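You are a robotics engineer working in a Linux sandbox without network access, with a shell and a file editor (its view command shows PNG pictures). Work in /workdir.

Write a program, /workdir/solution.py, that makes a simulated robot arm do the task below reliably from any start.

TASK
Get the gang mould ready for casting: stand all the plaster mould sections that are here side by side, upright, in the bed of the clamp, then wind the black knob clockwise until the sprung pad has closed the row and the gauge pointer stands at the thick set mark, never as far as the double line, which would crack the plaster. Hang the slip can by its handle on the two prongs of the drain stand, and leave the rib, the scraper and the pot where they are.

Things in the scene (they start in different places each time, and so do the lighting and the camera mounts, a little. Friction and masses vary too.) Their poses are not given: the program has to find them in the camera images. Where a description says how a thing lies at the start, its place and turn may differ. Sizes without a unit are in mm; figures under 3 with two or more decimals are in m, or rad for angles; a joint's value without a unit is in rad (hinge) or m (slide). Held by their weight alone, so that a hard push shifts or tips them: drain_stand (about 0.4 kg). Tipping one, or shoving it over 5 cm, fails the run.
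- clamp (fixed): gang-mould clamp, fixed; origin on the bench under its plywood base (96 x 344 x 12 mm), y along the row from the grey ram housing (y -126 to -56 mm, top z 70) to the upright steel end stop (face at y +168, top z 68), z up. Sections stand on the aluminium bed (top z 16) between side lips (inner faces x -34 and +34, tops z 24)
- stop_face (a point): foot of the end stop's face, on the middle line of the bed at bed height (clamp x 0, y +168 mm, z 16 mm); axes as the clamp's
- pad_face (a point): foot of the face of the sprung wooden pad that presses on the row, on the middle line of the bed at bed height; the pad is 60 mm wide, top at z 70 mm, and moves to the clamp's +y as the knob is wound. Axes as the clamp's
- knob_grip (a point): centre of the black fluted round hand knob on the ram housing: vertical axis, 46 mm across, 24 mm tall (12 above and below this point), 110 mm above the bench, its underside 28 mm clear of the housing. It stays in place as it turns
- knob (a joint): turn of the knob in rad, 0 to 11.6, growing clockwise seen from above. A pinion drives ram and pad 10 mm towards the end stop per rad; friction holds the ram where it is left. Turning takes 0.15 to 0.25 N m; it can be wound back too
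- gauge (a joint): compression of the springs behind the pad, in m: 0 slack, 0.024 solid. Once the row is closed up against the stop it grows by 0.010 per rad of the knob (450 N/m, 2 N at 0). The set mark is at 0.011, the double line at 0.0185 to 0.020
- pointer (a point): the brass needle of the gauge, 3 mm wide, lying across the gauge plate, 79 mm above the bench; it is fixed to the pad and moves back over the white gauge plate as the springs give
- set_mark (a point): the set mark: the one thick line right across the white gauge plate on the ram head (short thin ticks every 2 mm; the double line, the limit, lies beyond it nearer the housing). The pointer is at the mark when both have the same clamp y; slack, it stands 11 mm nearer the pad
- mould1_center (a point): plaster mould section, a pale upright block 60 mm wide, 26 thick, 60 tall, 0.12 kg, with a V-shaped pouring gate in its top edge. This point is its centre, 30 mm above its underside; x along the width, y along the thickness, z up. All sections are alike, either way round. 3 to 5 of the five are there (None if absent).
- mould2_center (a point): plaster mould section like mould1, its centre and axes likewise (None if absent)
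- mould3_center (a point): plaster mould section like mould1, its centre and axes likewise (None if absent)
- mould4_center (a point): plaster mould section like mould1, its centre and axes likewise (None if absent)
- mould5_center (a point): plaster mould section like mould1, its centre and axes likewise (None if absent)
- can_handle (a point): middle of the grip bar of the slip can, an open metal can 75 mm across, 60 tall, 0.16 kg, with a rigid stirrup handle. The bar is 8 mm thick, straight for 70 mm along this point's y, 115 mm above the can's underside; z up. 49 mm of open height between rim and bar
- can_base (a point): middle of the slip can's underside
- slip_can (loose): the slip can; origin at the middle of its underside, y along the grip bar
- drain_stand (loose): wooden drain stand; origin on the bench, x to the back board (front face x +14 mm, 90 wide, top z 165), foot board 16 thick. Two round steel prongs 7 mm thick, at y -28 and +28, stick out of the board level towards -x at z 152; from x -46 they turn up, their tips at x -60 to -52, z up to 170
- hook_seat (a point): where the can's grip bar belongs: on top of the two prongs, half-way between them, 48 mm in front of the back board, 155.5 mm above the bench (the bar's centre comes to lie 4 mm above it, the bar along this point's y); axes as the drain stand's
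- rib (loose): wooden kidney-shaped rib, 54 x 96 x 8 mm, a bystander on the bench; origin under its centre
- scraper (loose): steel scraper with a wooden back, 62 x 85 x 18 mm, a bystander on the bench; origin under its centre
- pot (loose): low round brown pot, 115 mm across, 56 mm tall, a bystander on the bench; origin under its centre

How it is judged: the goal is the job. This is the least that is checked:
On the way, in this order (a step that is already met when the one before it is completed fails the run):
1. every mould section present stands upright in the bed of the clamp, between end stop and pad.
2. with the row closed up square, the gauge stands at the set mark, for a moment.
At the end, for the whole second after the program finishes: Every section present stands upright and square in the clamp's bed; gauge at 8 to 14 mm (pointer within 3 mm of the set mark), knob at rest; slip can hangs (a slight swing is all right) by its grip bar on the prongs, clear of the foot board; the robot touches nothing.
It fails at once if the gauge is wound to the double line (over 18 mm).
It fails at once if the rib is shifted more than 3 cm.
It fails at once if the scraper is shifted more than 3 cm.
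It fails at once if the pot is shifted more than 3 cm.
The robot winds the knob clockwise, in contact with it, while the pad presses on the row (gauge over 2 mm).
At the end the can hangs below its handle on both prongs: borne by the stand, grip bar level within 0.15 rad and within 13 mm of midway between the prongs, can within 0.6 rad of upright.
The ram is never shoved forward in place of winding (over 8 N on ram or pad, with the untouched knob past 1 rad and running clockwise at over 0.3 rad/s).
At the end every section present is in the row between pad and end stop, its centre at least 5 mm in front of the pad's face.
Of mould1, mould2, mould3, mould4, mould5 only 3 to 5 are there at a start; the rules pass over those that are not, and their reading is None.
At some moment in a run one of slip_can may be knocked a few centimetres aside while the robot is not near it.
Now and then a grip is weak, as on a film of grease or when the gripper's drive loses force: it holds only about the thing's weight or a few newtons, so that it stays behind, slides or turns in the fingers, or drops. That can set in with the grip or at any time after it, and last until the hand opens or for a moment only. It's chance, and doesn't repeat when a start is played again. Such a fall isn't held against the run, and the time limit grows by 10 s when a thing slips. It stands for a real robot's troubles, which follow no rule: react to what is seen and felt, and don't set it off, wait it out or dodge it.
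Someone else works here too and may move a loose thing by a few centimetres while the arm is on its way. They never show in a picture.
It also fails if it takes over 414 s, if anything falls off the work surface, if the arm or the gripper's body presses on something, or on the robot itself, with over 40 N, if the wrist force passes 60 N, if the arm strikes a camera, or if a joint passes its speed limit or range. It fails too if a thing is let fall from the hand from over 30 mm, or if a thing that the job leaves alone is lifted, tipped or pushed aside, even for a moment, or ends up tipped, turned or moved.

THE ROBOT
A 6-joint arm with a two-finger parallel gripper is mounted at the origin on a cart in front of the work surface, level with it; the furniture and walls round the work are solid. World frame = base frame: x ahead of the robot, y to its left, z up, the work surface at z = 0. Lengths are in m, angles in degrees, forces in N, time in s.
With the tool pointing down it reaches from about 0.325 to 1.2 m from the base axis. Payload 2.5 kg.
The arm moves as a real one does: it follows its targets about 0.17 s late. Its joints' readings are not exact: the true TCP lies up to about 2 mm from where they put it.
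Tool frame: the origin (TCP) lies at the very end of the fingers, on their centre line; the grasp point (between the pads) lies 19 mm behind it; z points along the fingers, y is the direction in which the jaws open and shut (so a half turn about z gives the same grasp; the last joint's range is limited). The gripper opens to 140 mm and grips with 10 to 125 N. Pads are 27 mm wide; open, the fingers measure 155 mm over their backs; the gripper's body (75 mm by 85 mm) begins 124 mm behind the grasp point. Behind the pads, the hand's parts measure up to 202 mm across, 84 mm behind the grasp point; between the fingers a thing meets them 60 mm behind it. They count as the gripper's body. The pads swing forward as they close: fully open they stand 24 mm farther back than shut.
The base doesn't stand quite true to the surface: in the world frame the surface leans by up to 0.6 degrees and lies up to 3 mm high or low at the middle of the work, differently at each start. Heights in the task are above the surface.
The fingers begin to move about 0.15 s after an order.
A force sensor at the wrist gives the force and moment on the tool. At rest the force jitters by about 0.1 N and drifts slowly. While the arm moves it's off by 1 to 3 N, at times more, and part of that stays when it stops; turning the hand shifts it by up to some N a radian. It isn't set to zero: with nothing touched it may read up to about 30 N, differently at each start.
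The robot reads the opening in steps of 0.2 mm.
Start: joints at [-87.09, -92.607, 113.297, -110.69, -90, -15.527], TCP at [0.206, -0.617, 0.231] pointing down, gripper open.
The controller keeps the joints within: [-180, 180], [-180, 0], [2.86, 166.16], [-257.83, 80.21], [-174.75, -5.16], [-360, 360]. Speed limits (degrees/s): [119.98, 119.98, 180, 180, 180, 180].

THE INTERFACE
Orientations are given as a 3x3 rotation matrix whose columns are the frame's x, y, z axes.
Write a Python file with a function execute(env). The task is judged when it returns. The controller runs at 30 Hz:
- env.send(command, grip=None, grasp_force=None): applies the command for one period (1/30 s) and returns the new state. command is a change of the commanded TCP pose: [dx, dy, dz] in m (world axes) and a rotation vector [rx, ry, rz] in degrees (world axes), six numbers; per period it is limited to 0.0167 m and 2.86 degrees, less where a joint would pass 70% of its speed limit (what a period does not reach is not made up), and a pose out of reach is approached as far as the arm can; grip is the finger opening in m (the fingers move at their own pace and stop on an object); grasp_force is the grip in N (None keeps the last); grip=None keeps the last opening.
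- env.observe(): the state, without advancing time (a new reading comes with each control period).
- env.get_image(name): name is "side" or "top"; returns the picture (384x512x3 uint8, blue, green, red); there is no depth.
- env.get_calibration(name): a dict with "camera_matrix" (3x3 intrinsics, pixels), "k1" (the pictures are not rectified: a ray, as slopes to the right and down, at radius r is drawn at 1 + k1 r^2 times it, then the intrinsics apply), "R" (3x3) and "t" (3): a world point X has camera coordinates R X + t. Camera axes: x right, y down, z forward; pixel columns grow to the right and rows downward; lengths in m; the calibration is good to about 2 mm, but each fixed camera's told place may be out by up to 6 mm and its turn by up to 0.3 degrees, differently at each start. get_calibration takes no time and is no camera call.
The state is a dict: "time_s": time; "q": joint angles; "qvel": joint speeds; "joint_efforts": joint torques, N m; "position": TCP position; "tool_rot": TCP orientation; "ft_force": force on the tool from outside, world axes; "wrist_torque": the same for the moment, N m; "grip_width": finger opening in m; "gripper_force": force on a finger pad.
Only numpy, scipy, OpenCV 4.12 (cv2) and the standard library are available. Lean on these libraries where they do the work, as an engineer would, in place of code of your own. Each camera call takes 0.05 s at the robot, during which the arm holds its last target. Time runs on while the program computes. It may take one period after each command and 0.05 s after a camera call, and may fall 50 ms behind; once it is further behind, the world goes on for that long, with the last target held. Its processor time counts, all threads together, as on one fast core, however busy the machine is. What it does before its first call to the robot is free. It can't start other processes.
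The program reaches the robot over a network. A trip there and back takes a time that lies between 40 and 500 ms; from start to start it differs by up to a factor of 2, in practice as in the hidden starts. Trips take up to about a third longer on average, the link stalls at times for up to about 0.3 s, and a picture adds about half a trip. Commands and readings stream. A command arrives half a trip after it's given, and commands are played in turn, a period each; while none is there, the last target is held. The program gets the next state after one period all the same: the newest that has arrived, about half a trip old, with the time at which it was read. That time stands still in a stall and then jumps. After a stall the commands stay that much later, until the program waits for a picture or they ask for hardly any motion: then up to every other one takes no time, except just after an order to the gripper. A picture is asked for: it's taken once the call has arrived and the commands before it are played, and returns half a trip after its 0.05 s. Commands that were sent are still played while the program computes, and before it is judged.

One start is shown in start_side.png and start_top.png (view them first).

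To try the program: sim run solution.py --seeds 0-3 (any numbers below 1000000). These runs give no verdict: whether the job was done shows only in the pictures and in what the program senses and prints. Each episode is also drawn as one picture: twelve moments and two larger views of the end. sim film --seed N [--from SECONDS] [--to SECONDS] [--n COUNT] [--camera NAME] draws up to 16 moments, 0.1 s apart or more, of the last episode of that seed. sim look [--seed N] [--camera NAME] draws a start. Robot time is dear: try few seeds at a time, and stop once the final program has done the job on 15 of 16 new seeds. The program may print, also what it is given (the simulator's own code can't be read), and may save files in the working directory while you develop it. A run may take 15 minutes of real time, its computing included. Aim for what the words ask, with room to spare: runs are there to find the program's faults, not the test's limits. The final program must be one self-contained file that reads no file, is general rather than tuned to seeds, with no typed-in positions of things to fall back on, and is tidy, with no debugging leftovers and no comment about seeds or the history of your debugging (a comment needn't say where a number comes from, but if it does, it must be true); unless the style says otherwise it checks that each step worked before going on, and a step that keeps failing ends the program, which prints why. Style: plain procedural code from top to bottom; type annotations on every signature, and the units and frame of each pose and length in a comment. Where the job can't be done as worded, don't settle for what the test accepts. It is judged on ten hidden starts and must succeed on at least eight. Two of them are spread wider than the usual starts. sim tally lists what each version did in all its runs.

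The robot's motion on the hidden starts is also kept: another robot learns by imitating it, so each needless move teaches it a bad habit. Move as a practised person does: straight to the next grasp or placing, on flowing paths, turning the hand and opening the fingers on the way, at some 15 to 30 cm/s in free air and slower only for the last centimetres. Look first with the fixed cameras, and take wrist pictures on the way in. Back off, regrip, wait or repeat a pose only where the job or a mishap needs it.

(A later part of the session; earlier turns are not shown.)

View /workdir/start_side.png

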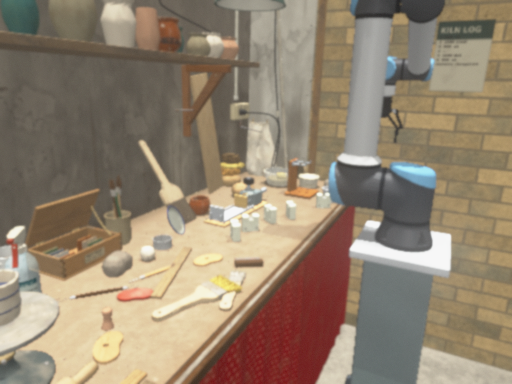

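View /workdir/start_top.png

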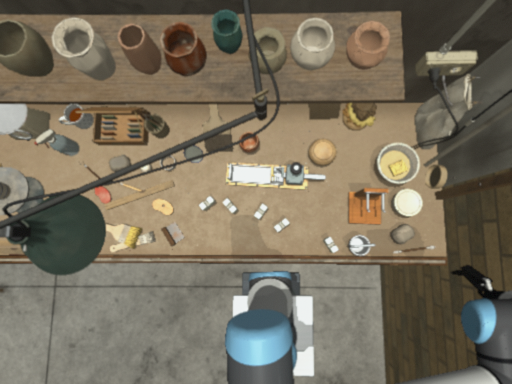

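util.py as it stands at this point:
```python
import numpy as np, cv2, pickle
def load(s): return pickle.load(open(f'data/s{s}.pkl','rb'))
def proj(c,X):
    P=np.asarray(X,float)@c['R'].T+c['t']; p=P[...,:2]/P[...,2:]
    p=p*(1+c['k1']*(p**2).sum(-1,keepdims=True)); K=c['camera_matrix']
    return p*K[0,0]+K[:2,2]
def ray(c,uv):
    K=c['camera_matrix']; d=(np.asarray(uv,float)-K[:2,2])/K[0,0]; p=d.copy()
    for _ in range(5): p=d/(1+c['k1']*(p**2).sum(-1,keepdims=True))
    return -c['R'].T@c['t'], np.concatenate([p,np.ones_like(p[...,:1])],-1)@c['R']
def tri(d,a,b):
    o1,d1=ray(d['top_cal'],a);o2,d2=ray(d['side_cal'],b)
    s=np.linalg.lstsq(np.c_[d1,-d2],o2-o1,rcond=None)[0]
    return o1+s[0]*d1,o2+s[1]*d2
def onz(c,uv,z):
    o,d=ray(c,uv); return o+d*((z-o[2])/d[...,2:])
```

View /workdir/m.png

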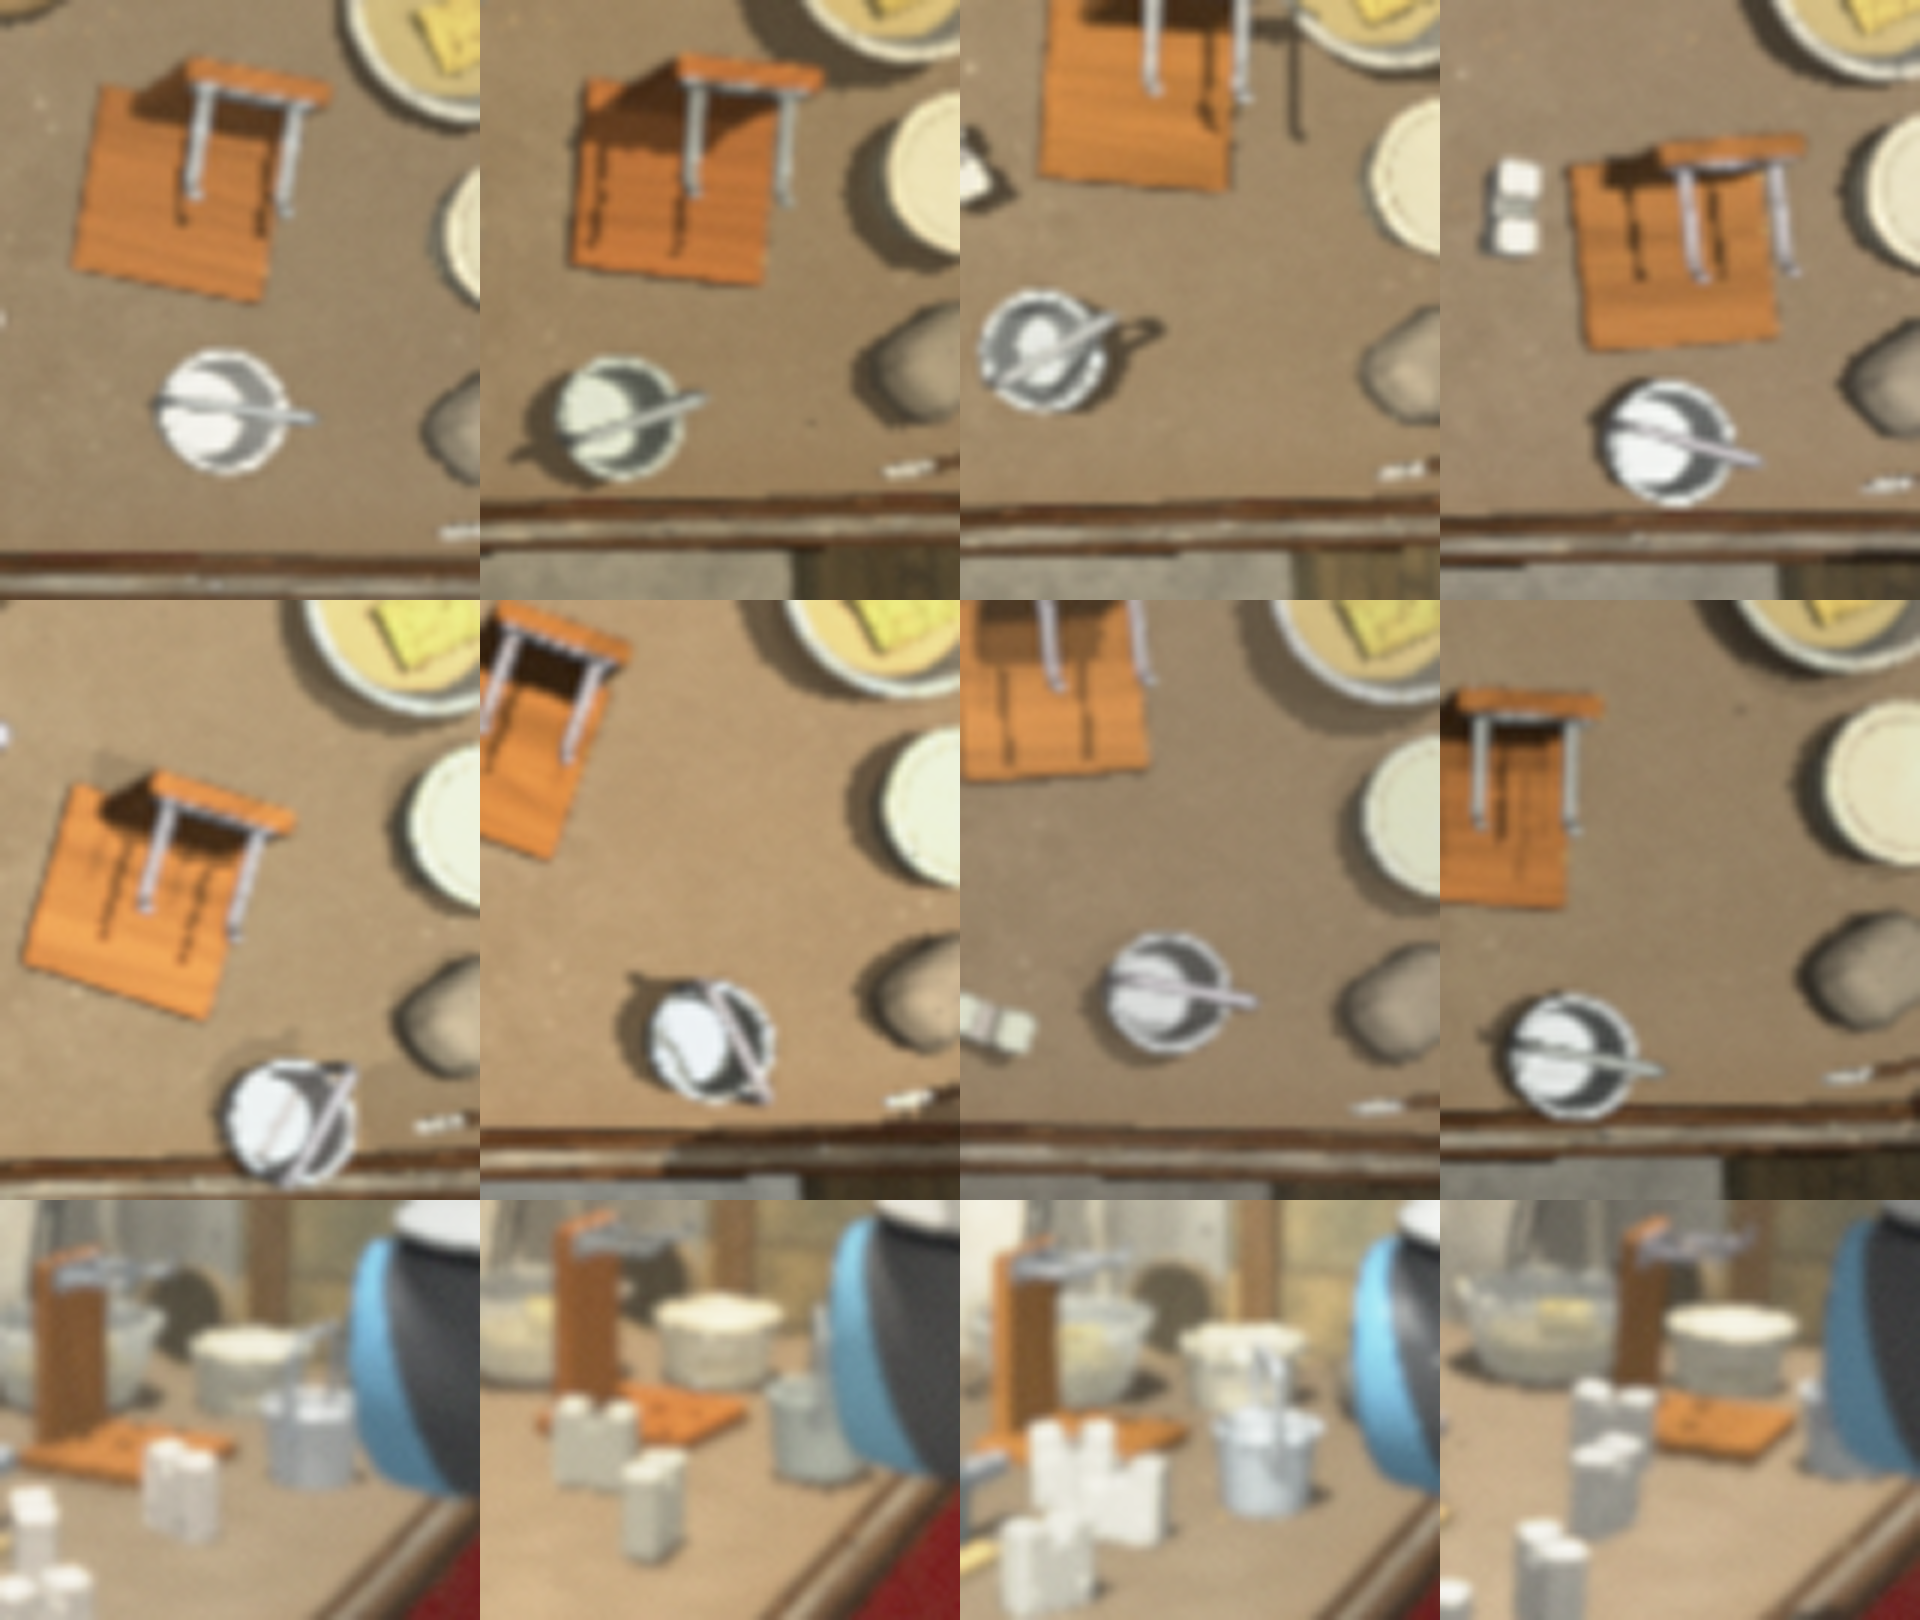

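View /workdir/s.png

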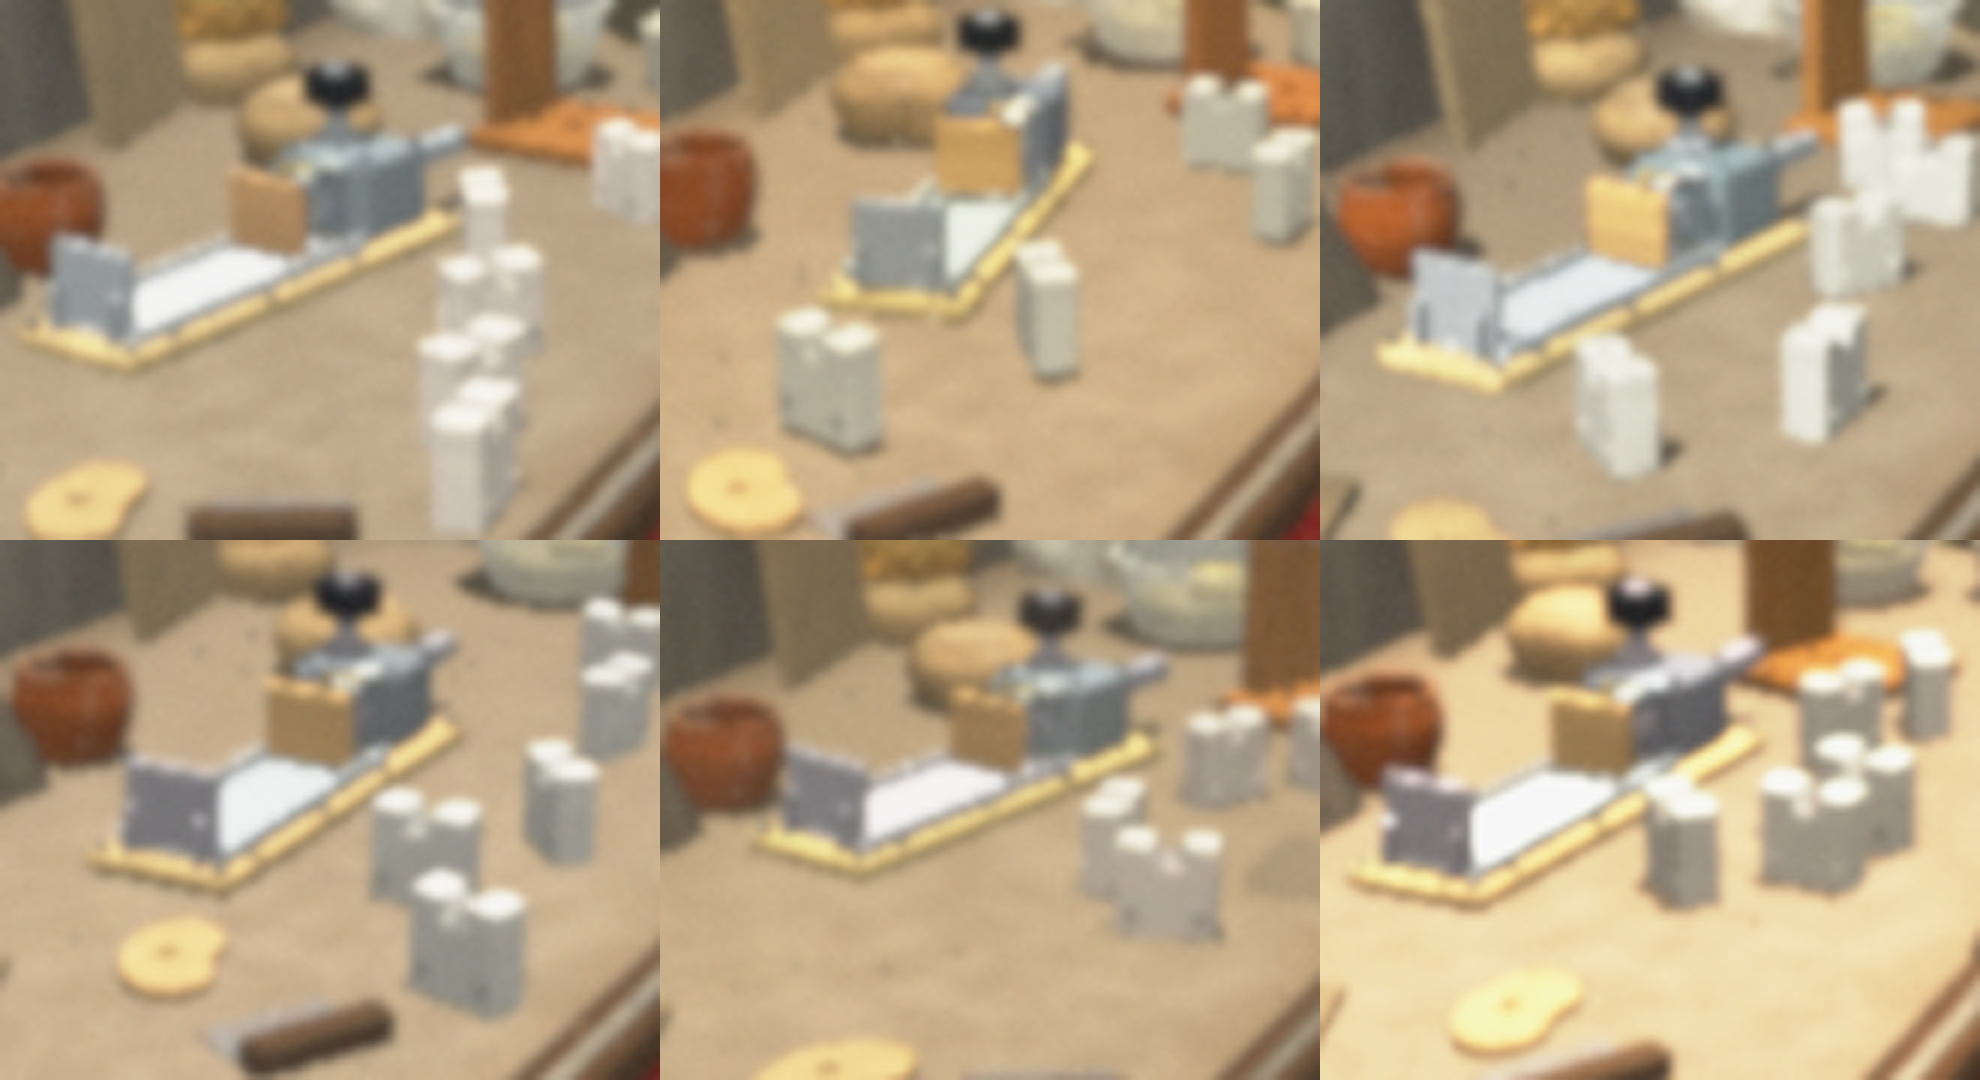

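```bash
cd /workdir; cat > vis.py <<'E'
from __future__ import annotations
from typing import Callable
import cv2, numpy as np
from scipy.optimize import least_squares
from scipy.spatial.transform import Rotation
cv2.setNumThreads(1)
Array=np.ndarray
MM=1e-3
FINE=5
BLUR=0.8
def project(cam,points):
    seen=points@cam['R'].T+cam['t']
    slope=seen[...,:2]/seen[...,2:]
    slope=slope*(1+cam['k1']*(slope**2).sum(-1,keepdims=True))
    k=cam['camera_matrix']
    return slope*k.diagonal()[:2]+k[:2,2]
def eye(cam): return -cam['R'].T@cam['t']
def turn(yaw):
    c,s=np.cos(yaw),np.sin(yaw)
    return np.array([[c,-s,0],[s,c,0],[0,0,1.]])
def loft(name,low,high,smooth=False):
    n=len(low)
    sides=[(name+'.side'+('' if smooth else str(i)),np.array([low[i],low[(i+1)%n],high[(i+1)%n],high[i]])) for i in range(n)]
    return sides+[(name+'.low',low[::-1]),(name+'.top',high)]
def box(name,x0,x1,y0,y1,z0,z1):
    ring=np.array([[x0,y0,0],[x1,y0,0],[x1,y1,0],[x0,y1,0.]])
    return loft(name,(ring+[0,0,z0])*MM,(ring+[0,0,z1])*MM)
def circle(x,y,z,r,n=14):
    a=np.arange(n)*2*np.pi/n
    return np.c_[x+r*np.cos(a),y+r*np.sin(a),np.full(n,z)]*MM
def drum(name,x,y,r,z0,z1): return loft(name,circle(x,y,z0,r),circle(x,y,z1,r),True)
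def pack(faces):
    names=list(dict.fromkeys(n for n,_ in faces))
    ends=np.cumsum([len(v) for _,v in faces])
    return dict(points=np.vstack([v for _,v in faces]),starts=np.r_[0,ends[:-1]],ends=ends,labels=np.array([names.index(n) for n,_ in faces]),names=names)
def moved(m,R,t): return {**m,'points':m['points']@R.T+t}
def posed(m,p): return moved(m,turn(p[3]),p[:3])
def window(cam,models,margin):
    px=project(cam,np.vstack([m['points'] for m in models]))
    lo=np.clip(np.floor(px.min(0)-margin),0,[508,380]).astype(int); hi=np.clip(np.ceil(px.max(0)+margin)+1,lo+3,[512,384]).astype(int)
    return (*lo,*hi)
def render(cam,models,win,shift=0.):
    u0,v0,u1,v1=win; h,w=v1-v0,u1-u0
    canvas=np.zeros((h*FINE,w*FINE),np.uint8); count=1
    for m in models:
        px=(project(cam,m['points'])+shift-[u0,v0]+.5)*FINE-.5
        nxt=np.arange(1,len(px)+1); nxt[m['ends']-1]=m['starts']
        area=np.add.reduceat(px[:,0]*px[nxt,1]-px[:,1]*px[nxt,0],m['starts'])
        fixed=np.round(px*16).astype(np.int32)
        for i in np.flatnonzero(area<0):
            cv2.fillPoly(canvas,[fixed[m['starts'][i]:m['ends'][i]]],int(count+m['labels'][i]),shift=4)
        count+=len(m['names'])
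    used=np.flatnonzero(cv2.calcHist([canvas],[0],None,[256],[0,256]).ravel()>0); used=np.union1d([0],used)
    lut=np.zeros(256,np.uint8); lut[used]=np.arange(len(used))
    cell=((np.arange(h*FINE)//FINE*w)[:,None]+np.arange(w*FINE)//FINE)*len(used)
    cover=np.bincount((cell+cv2.LUT(canvas,lut)).ravel(),minlength=h*w*len(used)).reshape(h,w,-1).astype(np.float32)/FINE**2
    return cv2.GaussianBlur(cover,(5,5),BLUR).reshape(h,w,-1),used
def backdrop(patch,free):
    wt=free.astype(np.float32)[...,None]; a=np.dstack([patch*wt,wt])
    s=cv2.GaussianBlur(a,(0,0),1.2)+1e-3*cv2.GaussianBlur(a,(0,0),4)+1e-7*a.mean((0,1))
    return s[...,:3]/np.maximum(s[...,3:],1e-12)
def explain(pixels,cover,back):
    rest=pixels-cover[:,:1]*back; a=cover[:,1:]
    mean=pixels.mean(0)
    col=np.linalg.solve(a.T@a+.02*np.eye(a.shape[1]),a.T@rest+.02*mean)
    return rest-a@col,col
def fit(img,cam,scene,x0,steps,back=None,rounds=2,dbg=None):
    x=np.array(x0,float); steps=np.array(steps,float)
    for _ in range(rounds):
        models,shift=scene(x); win=window(cam,models,7); u0,v0,u1,v1=win
        patch=img[v0:v1,u0:u1].astype(np.float32)
        inside=(render(cam,models,win,shift)[0][...,0]<.9).astype(np.uint8)
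        mask=cv2.dilate(inside,np.ones((3,3),np.uint8))>0
        bg=(backdrop(patch,inside==0) if back is None else back[v0:v1,u0:u1].astype(np.float32))[mask]
        pixels=patch[mask]
        def res(d):
            m,s=scene(x+d*steps)
            return explain(pixels,render(cam,m,win,s)[0][mask],bg)[0].ravel().astype(float)
        def jac(d): return np.stack([(res(d+e)-res(d-e))/2 for e in np.eye(len(d))],1)
        r=least_squares(lambda d:res(d-3),np.full(len(x),3.),lambda d:jac(d-3),loss='soft_l1',f_scale=12,max_nfev=5,xtol=.01,ftol=.003)
        x=x+(r.x-3)*steps
    if dbg is not None:
        m,s=scene(x); cov=render(cam,m,win,s)[0]; e,col=explain(pixels,cov[mask],bg)
        out=patch.copy(); out[mask]-=e; diff=np.full_like(patch,128); diff[mask]+=2*e
        dbg.append(np.clip(np.hstack([patch,out,diff]),0,255).astype(np.uint8))
    return x,1-r.fun.var()/pixels.var(0).mean()
def rectify(img,cam,z,area,res):
    xs=np.arange(area[0],area[1],res); ys=np.arange(area[2],area[3],res)
    grid=np.stack([*np.meshgrid(xs,ys,indexing='ij'),np.full((len(xs),len(ys)),z)],-1)
    return cv2.remap(img,project(cam,grid).astype(np.float32),None,cv2.INTER_LINEAR)
def find(img,cam,feature,z,rects,reach,yaws,count,area=(.28,.86,-.62,.56),res=.003):
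    flat=feature(rectify(img,cam,z,area,res).astype(np.float32)+8)
    nx,ny=[int(r*MM/res) for r in reach]
    gx,gy=np.meshgrid(np.arange(-nx,nx+1)*res/MM,np.arange(-ny,ny+1)*res/MM,indexing='ij')
    sc=[]
    for a in yaws:
        t=rects(gx*np.cos(a)+gy*np.sin(a),gy*np.cos(a)-gx*np.sin(a)).astype(np.float32)
        t=cv2.GaussianBlur(t,(0,0),1)
        sc.append(cv2.matchTemplate(flat,t,cv2.TM_CCOEFF_NORMED))
    sc=np.array(sc); best=sc.max(0); out=[]
    for _ in range(count):
        i,j=np.unravel_index(best.argmax(),best.shape)
        out.append((best[i,j],np.array([area[0]+(i+nx)*res,area[2]+(j+ny)*res,0,yaws[sc[:,i,j].argmax()]])))
        cv2.circle(best,(int(j),int(i)),8,-1,-1)
    return out
def rect(x,y,x0,x1,y0,y1): return (x>=x0)&(x<=x1)&(y>=y0)&(y<=y1)
blue=lambda f:np.log(f[...,0])
orange=lambda f:np.log(f[...,2]/f[...,0])
def t_sec(x,y): return rect(x,y,-30,30,-13,13)*(1-.6*(abs(x)<9))
def t_clamp(x,y): return .25*rect(x,y,-48,48,-172,172)+.75*rect(x,y,-36,36,-50,168)+.2*rect(x,y,-38,38,-126,-56)-1.3*(np.hypot(x-28,y+96)<25)
def t_stand(x,y): return rect(x,y,-60,60,-60,60)*1.
def t_can(x,y): return (np.hypot(x,y)<39)*1.
E
cat > t1.py <<'E'
from vis import *; from util import load; import time,pickle
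np.set_printoptions(precision=3,suppress=True,linewidth=200)
ims=[];D={}
for s in range(24):
    d=load(s);im=d['top'];c=d['top_cal'];t=time.process_time()
    S=find(im,c,blue,.06,t_sec,(39,39),np.radians(np.arange(0,180,10)),8)
    C=find(im,c,blue,.03,t_clamp,(110,180),np.radians(np.arange(-30,31,3)),2)
    T=find(im,c,orange,.016,t_stand,(85,85),np.radians(np.arange(-45,45,6)),1)
    K=find(im,c,lambda f:-orange(f),.055,t_can,(50,50),[0],4)
    print(s,round(time.process_time()-t,2),np.array([a for a,_ in S]),np.array([a for a,_ in C]),T[0][0].round(2),np.array([a for a,_ in K]))
    D[s]=(S,C,T,K)
    o=cv2.resize(im,None,fx=1.5,fy=1.5)
    for L,col,z in ((S,(0,0,255),.06),(C[:1],(255,0,0),.03),(T,(0,255,0),.016),(K[:2],(255,0,255),.055)):
        for k,(a,p) in enumerate(L):
            u=(project(c,p[:3]+[0,0,z])*1.5).astype(int); cv2.putText(o,str(k),tuple(map(int,u)),0,.5,col,2)
    ims.append(o[190:410,170:660])
cv2.imwrite('m.png',np.vstack([np.hstack(ims[i:i+4]) for i in range(0,24,4)]))
pickle.dump(D,open('data/det.pkl','wb'))
E
export OMP_NUM_THREADS=1 OPENBLAS_NUM_THREADS=1; python3 t1.py
```

View /workdir/m.png

```text
0 0.07 [0.984 0.968 0.945 0.929 0.782 0.728 0.703 0.651] [0.845 0.77 ] 0.81 [0.91  0.847 0.776 0.722]
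1 0.07 [0.94  0.938 0.93  0.905 0.669 0.667 0.655 0.645] [0.793 0.706] 0.79 [0.915 0.825 0.744 0.722]
2 0.07 [0.938 0.895 0.846 0.84  0.792 0.727 0.645 0.623] [0.743 0.729] 0.8 [0.908 0.85  0.779 0.713]
3 0.07 [0.972 0.967 0.962 0.946 0.903 0.739 0.715 0.651] [0.859 0.805] 0.81 [0.881 0.851 0.767 0.743]
4 0.07 [0.974 0.958 0.954 0.95  0.688 0.663 0.658 0.612] [0.82  0.752] 0.77 [0.856 0.841 0.798 0.722]
5 0.07 [0.945 0.943 0.935 0.929 0.918 0.744 0.673 0.654] [0.812 0.762] 0.75 [0.916 0.864 0.763 0.722]
6 0.06 [0.922 0.917 0.904 0.896 0.82  0.72  0.681 0.661] [0.81  0.753] 0.8 [0.916 0.85  0.777 0.751]
7 0.07 [0.966 0.965 0.951 0.717 0.713 0.654 0.649 0.648] [0.839 0.78 ] 0.81 [0.853 0.85  0.797 0.736]
8 0.07 [0.965 0.964 0.953 0.926 0.73  0.722 0.621 0.621] [0.745 0.727] 0.76 [0.858 0.849 0.716 0.707]
9 0.07 [0.917 0.897 0.891 0.885 0.706 0.678 0.661 0.656] [0.779 0.76 ] 0.77 [0.904 0.899 0.829 0.774]
10 0.07 [0.965 0.944 0.938 0.793 0.694 0.644 0.628 0.624] [0.835 0.792] 0.77 [0.915 0.858 0.768 0.754]
11 0.07 [0.939 0.897 0.873 0.865 0.859 0.766 0.662 0.633] [0.737 0.678] 0.77 [0.866 0.855 0.799 0.772]
12 0.07 [0.975 0.965 0.955 0.943 0.792 0.767 0.658 0.653] [0.832 0.78 ] 0.81 [0.898 0.857 0.787 0.735]
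13 0.07 [0.978 0.964 0.962 0.767 0.72  0.681 0.661 0.633] [0.838 0.772] 0.8 [0.898 0.853 0.755 0.743]
14 0.07 [0.882 0.869 0.838 0.782 0.713 0.711 0.704 0.652] [0.761 0.725] 0.79 [0.885 0.868 0.864 0.72 ]
15 0.07 [0.955 0.944 0.887 0.716 0.683 0.656 0.654 0.638] [0.808 0.75 ] 0.81 [0.902 0.883 0.862 0.772]
16 0.07 [0.912 0.909 0.888 0.885 0.834 0.687 0.639 0.631] [0.769 0.7  ] 0.75 [0.92  0.83  0.779 0.721]
17 0.07 [0.918 0.912 0.911 0.9   0.897 0.693 0.688 0.676] [0.797 0.758] 0.74 [0.883 0.849 0.732 0.709]
18 0.07 [0.977 0.963 0.928 0.723 0.694 0.644 0.64  0.639] [0.852 0.779] 0.81 [0.883 0.858 0.854 0.802]
19 0.07 [0.967 0.953 0.912 0.734 0.66  0.653 0.641 0.639] [0.835 0.788] 0.78 [0.83  0.798 0.773 0.737]
20 0.07 [0.811 0.806 0.768 0.72  0.705 0.697 0.681 0.676] [0.682 0.61 ] 0.81 [0.91  0.857 0.794 0.728]
21 0.07 [0.894 0.861 0.811 0.682 0.662 0.644 0.628 0.627] [0.803 0.72 ] 0.83 [0.883 0.849 0.79  0.776]
22 0.07 [0.937 0.887 0.864 0.758 0.709 0.687 0.652 0.643] [0.766 0.717] 0.76 [0.913 0.855 0.774 0.715]
23 0.07 [0.86  0.856 0.843 0.797 0.769 0.645 0.64  0.622] [0.729 0.697] 0.83 [0.849 0.846 0.794 0.711]
```

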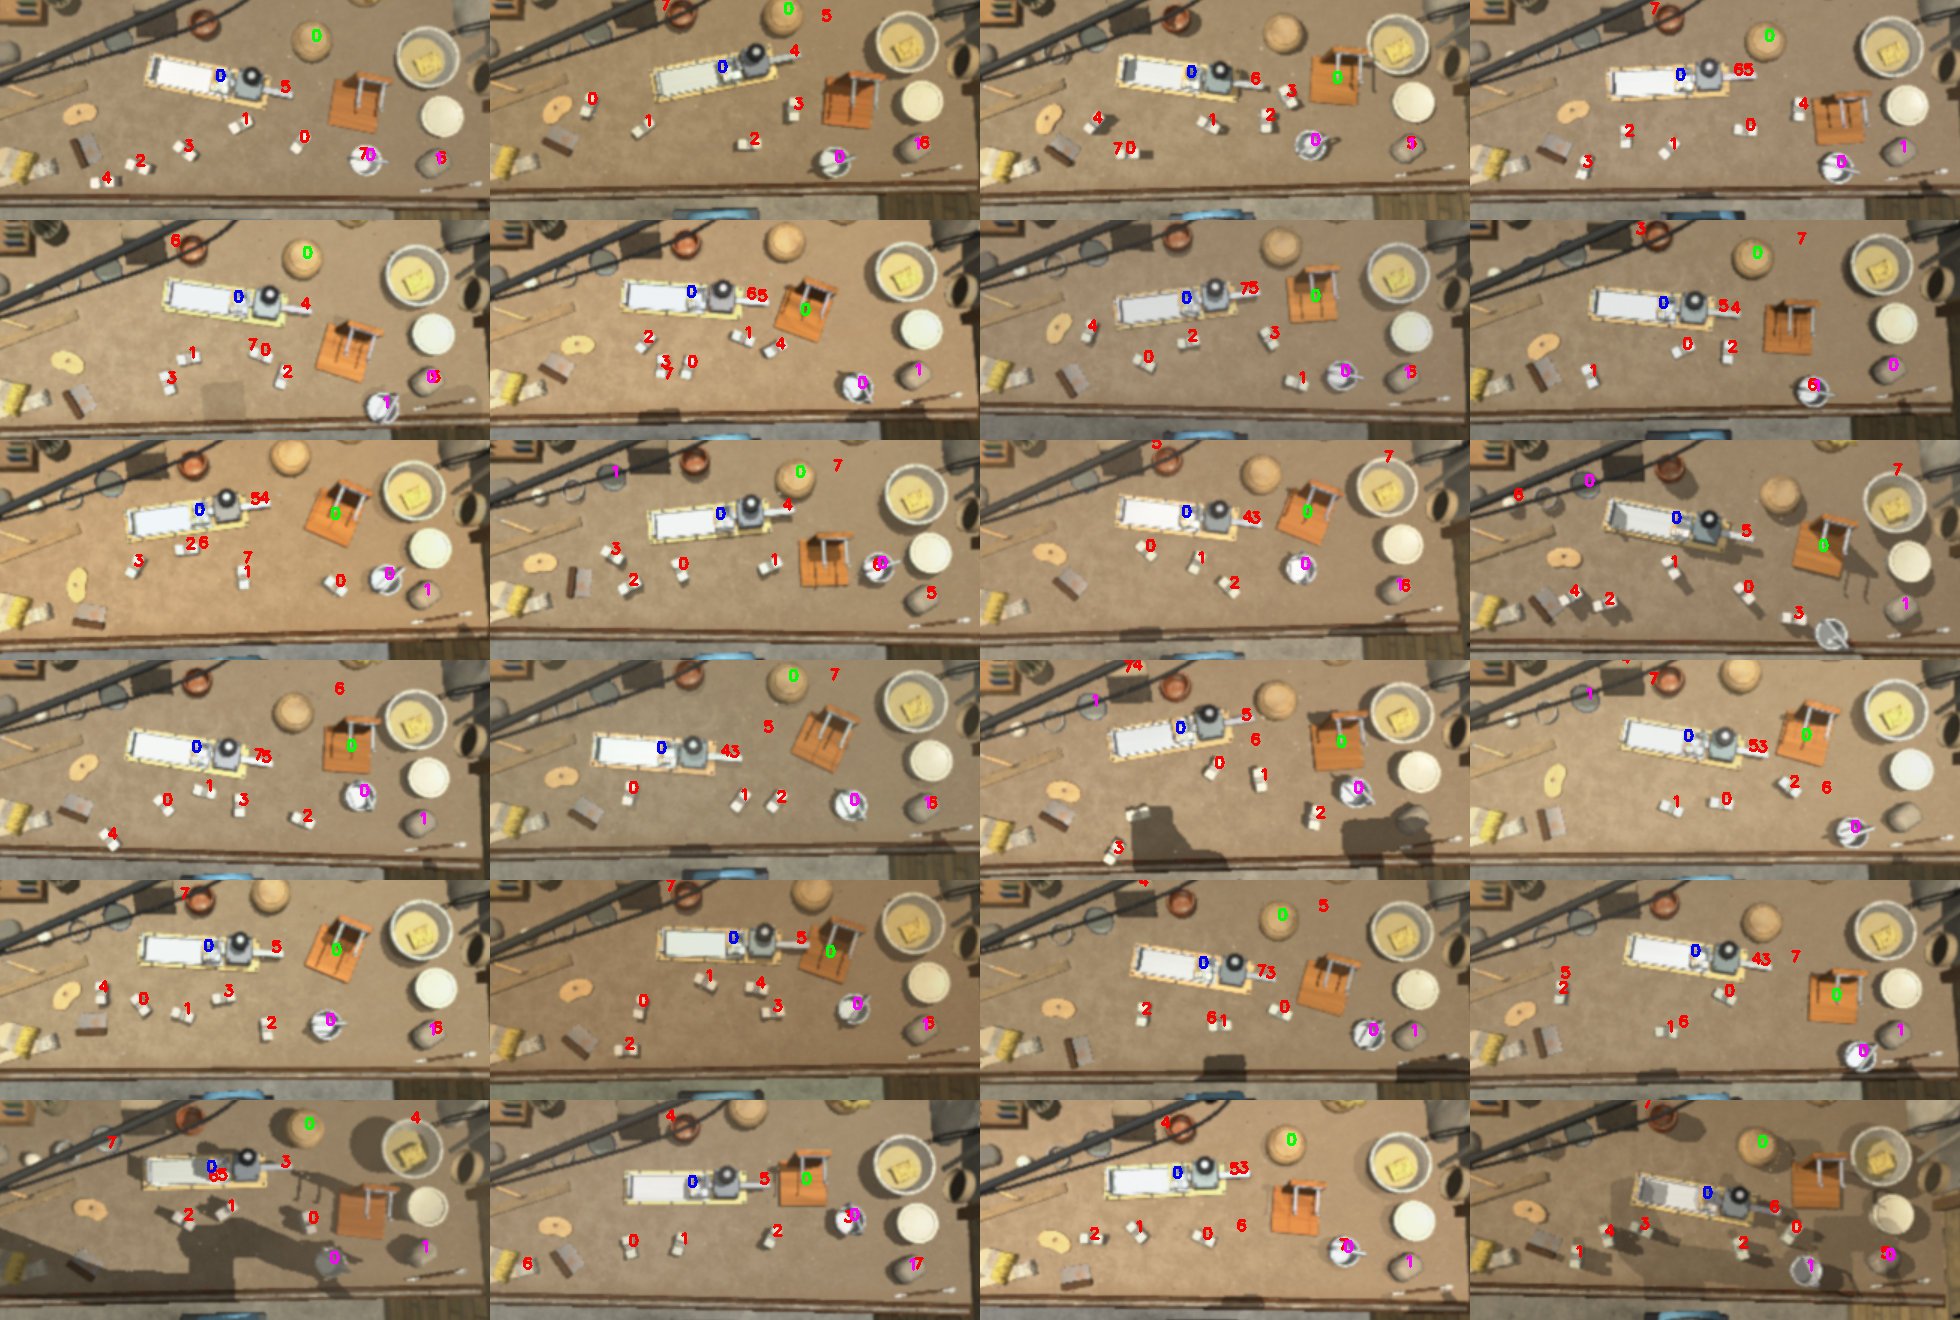

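```bash
cd /workdir; python3 -c "
from util import *
rows=[]
for s in (14,20,23,11,17,5):
  im=load(s)['top'][140:270,130:430]; f=im.astype(np.float32)+4
  c=np.log(f[...,0]/f[...,2]); print(s,np.median(c)); c-=np.median(c)
  g=np.log(f[...,1]/f[...,2]); g-=np.median(g)
  v=lambda c:cv2.cvtColor(np.clip(128+c,0,255).astype(np.uint8),cv2.COLOR_GRAY2BGR)
  rows.append(cv2.resize(np.hstack([im,v(c*300),v(g*500)]),None,fx=2.2,fy=2.2,interpolation=cv2.INTER_CUBIC))
cv2.imwrite('m.png',np.vstack(rows))
"
```

View /workdir/m.png

```text
14 -0.40016007
20 -0.3669988
23 -0.44183278
11 -0.3728889
17 -0.47907692
5 -0.44240862
```

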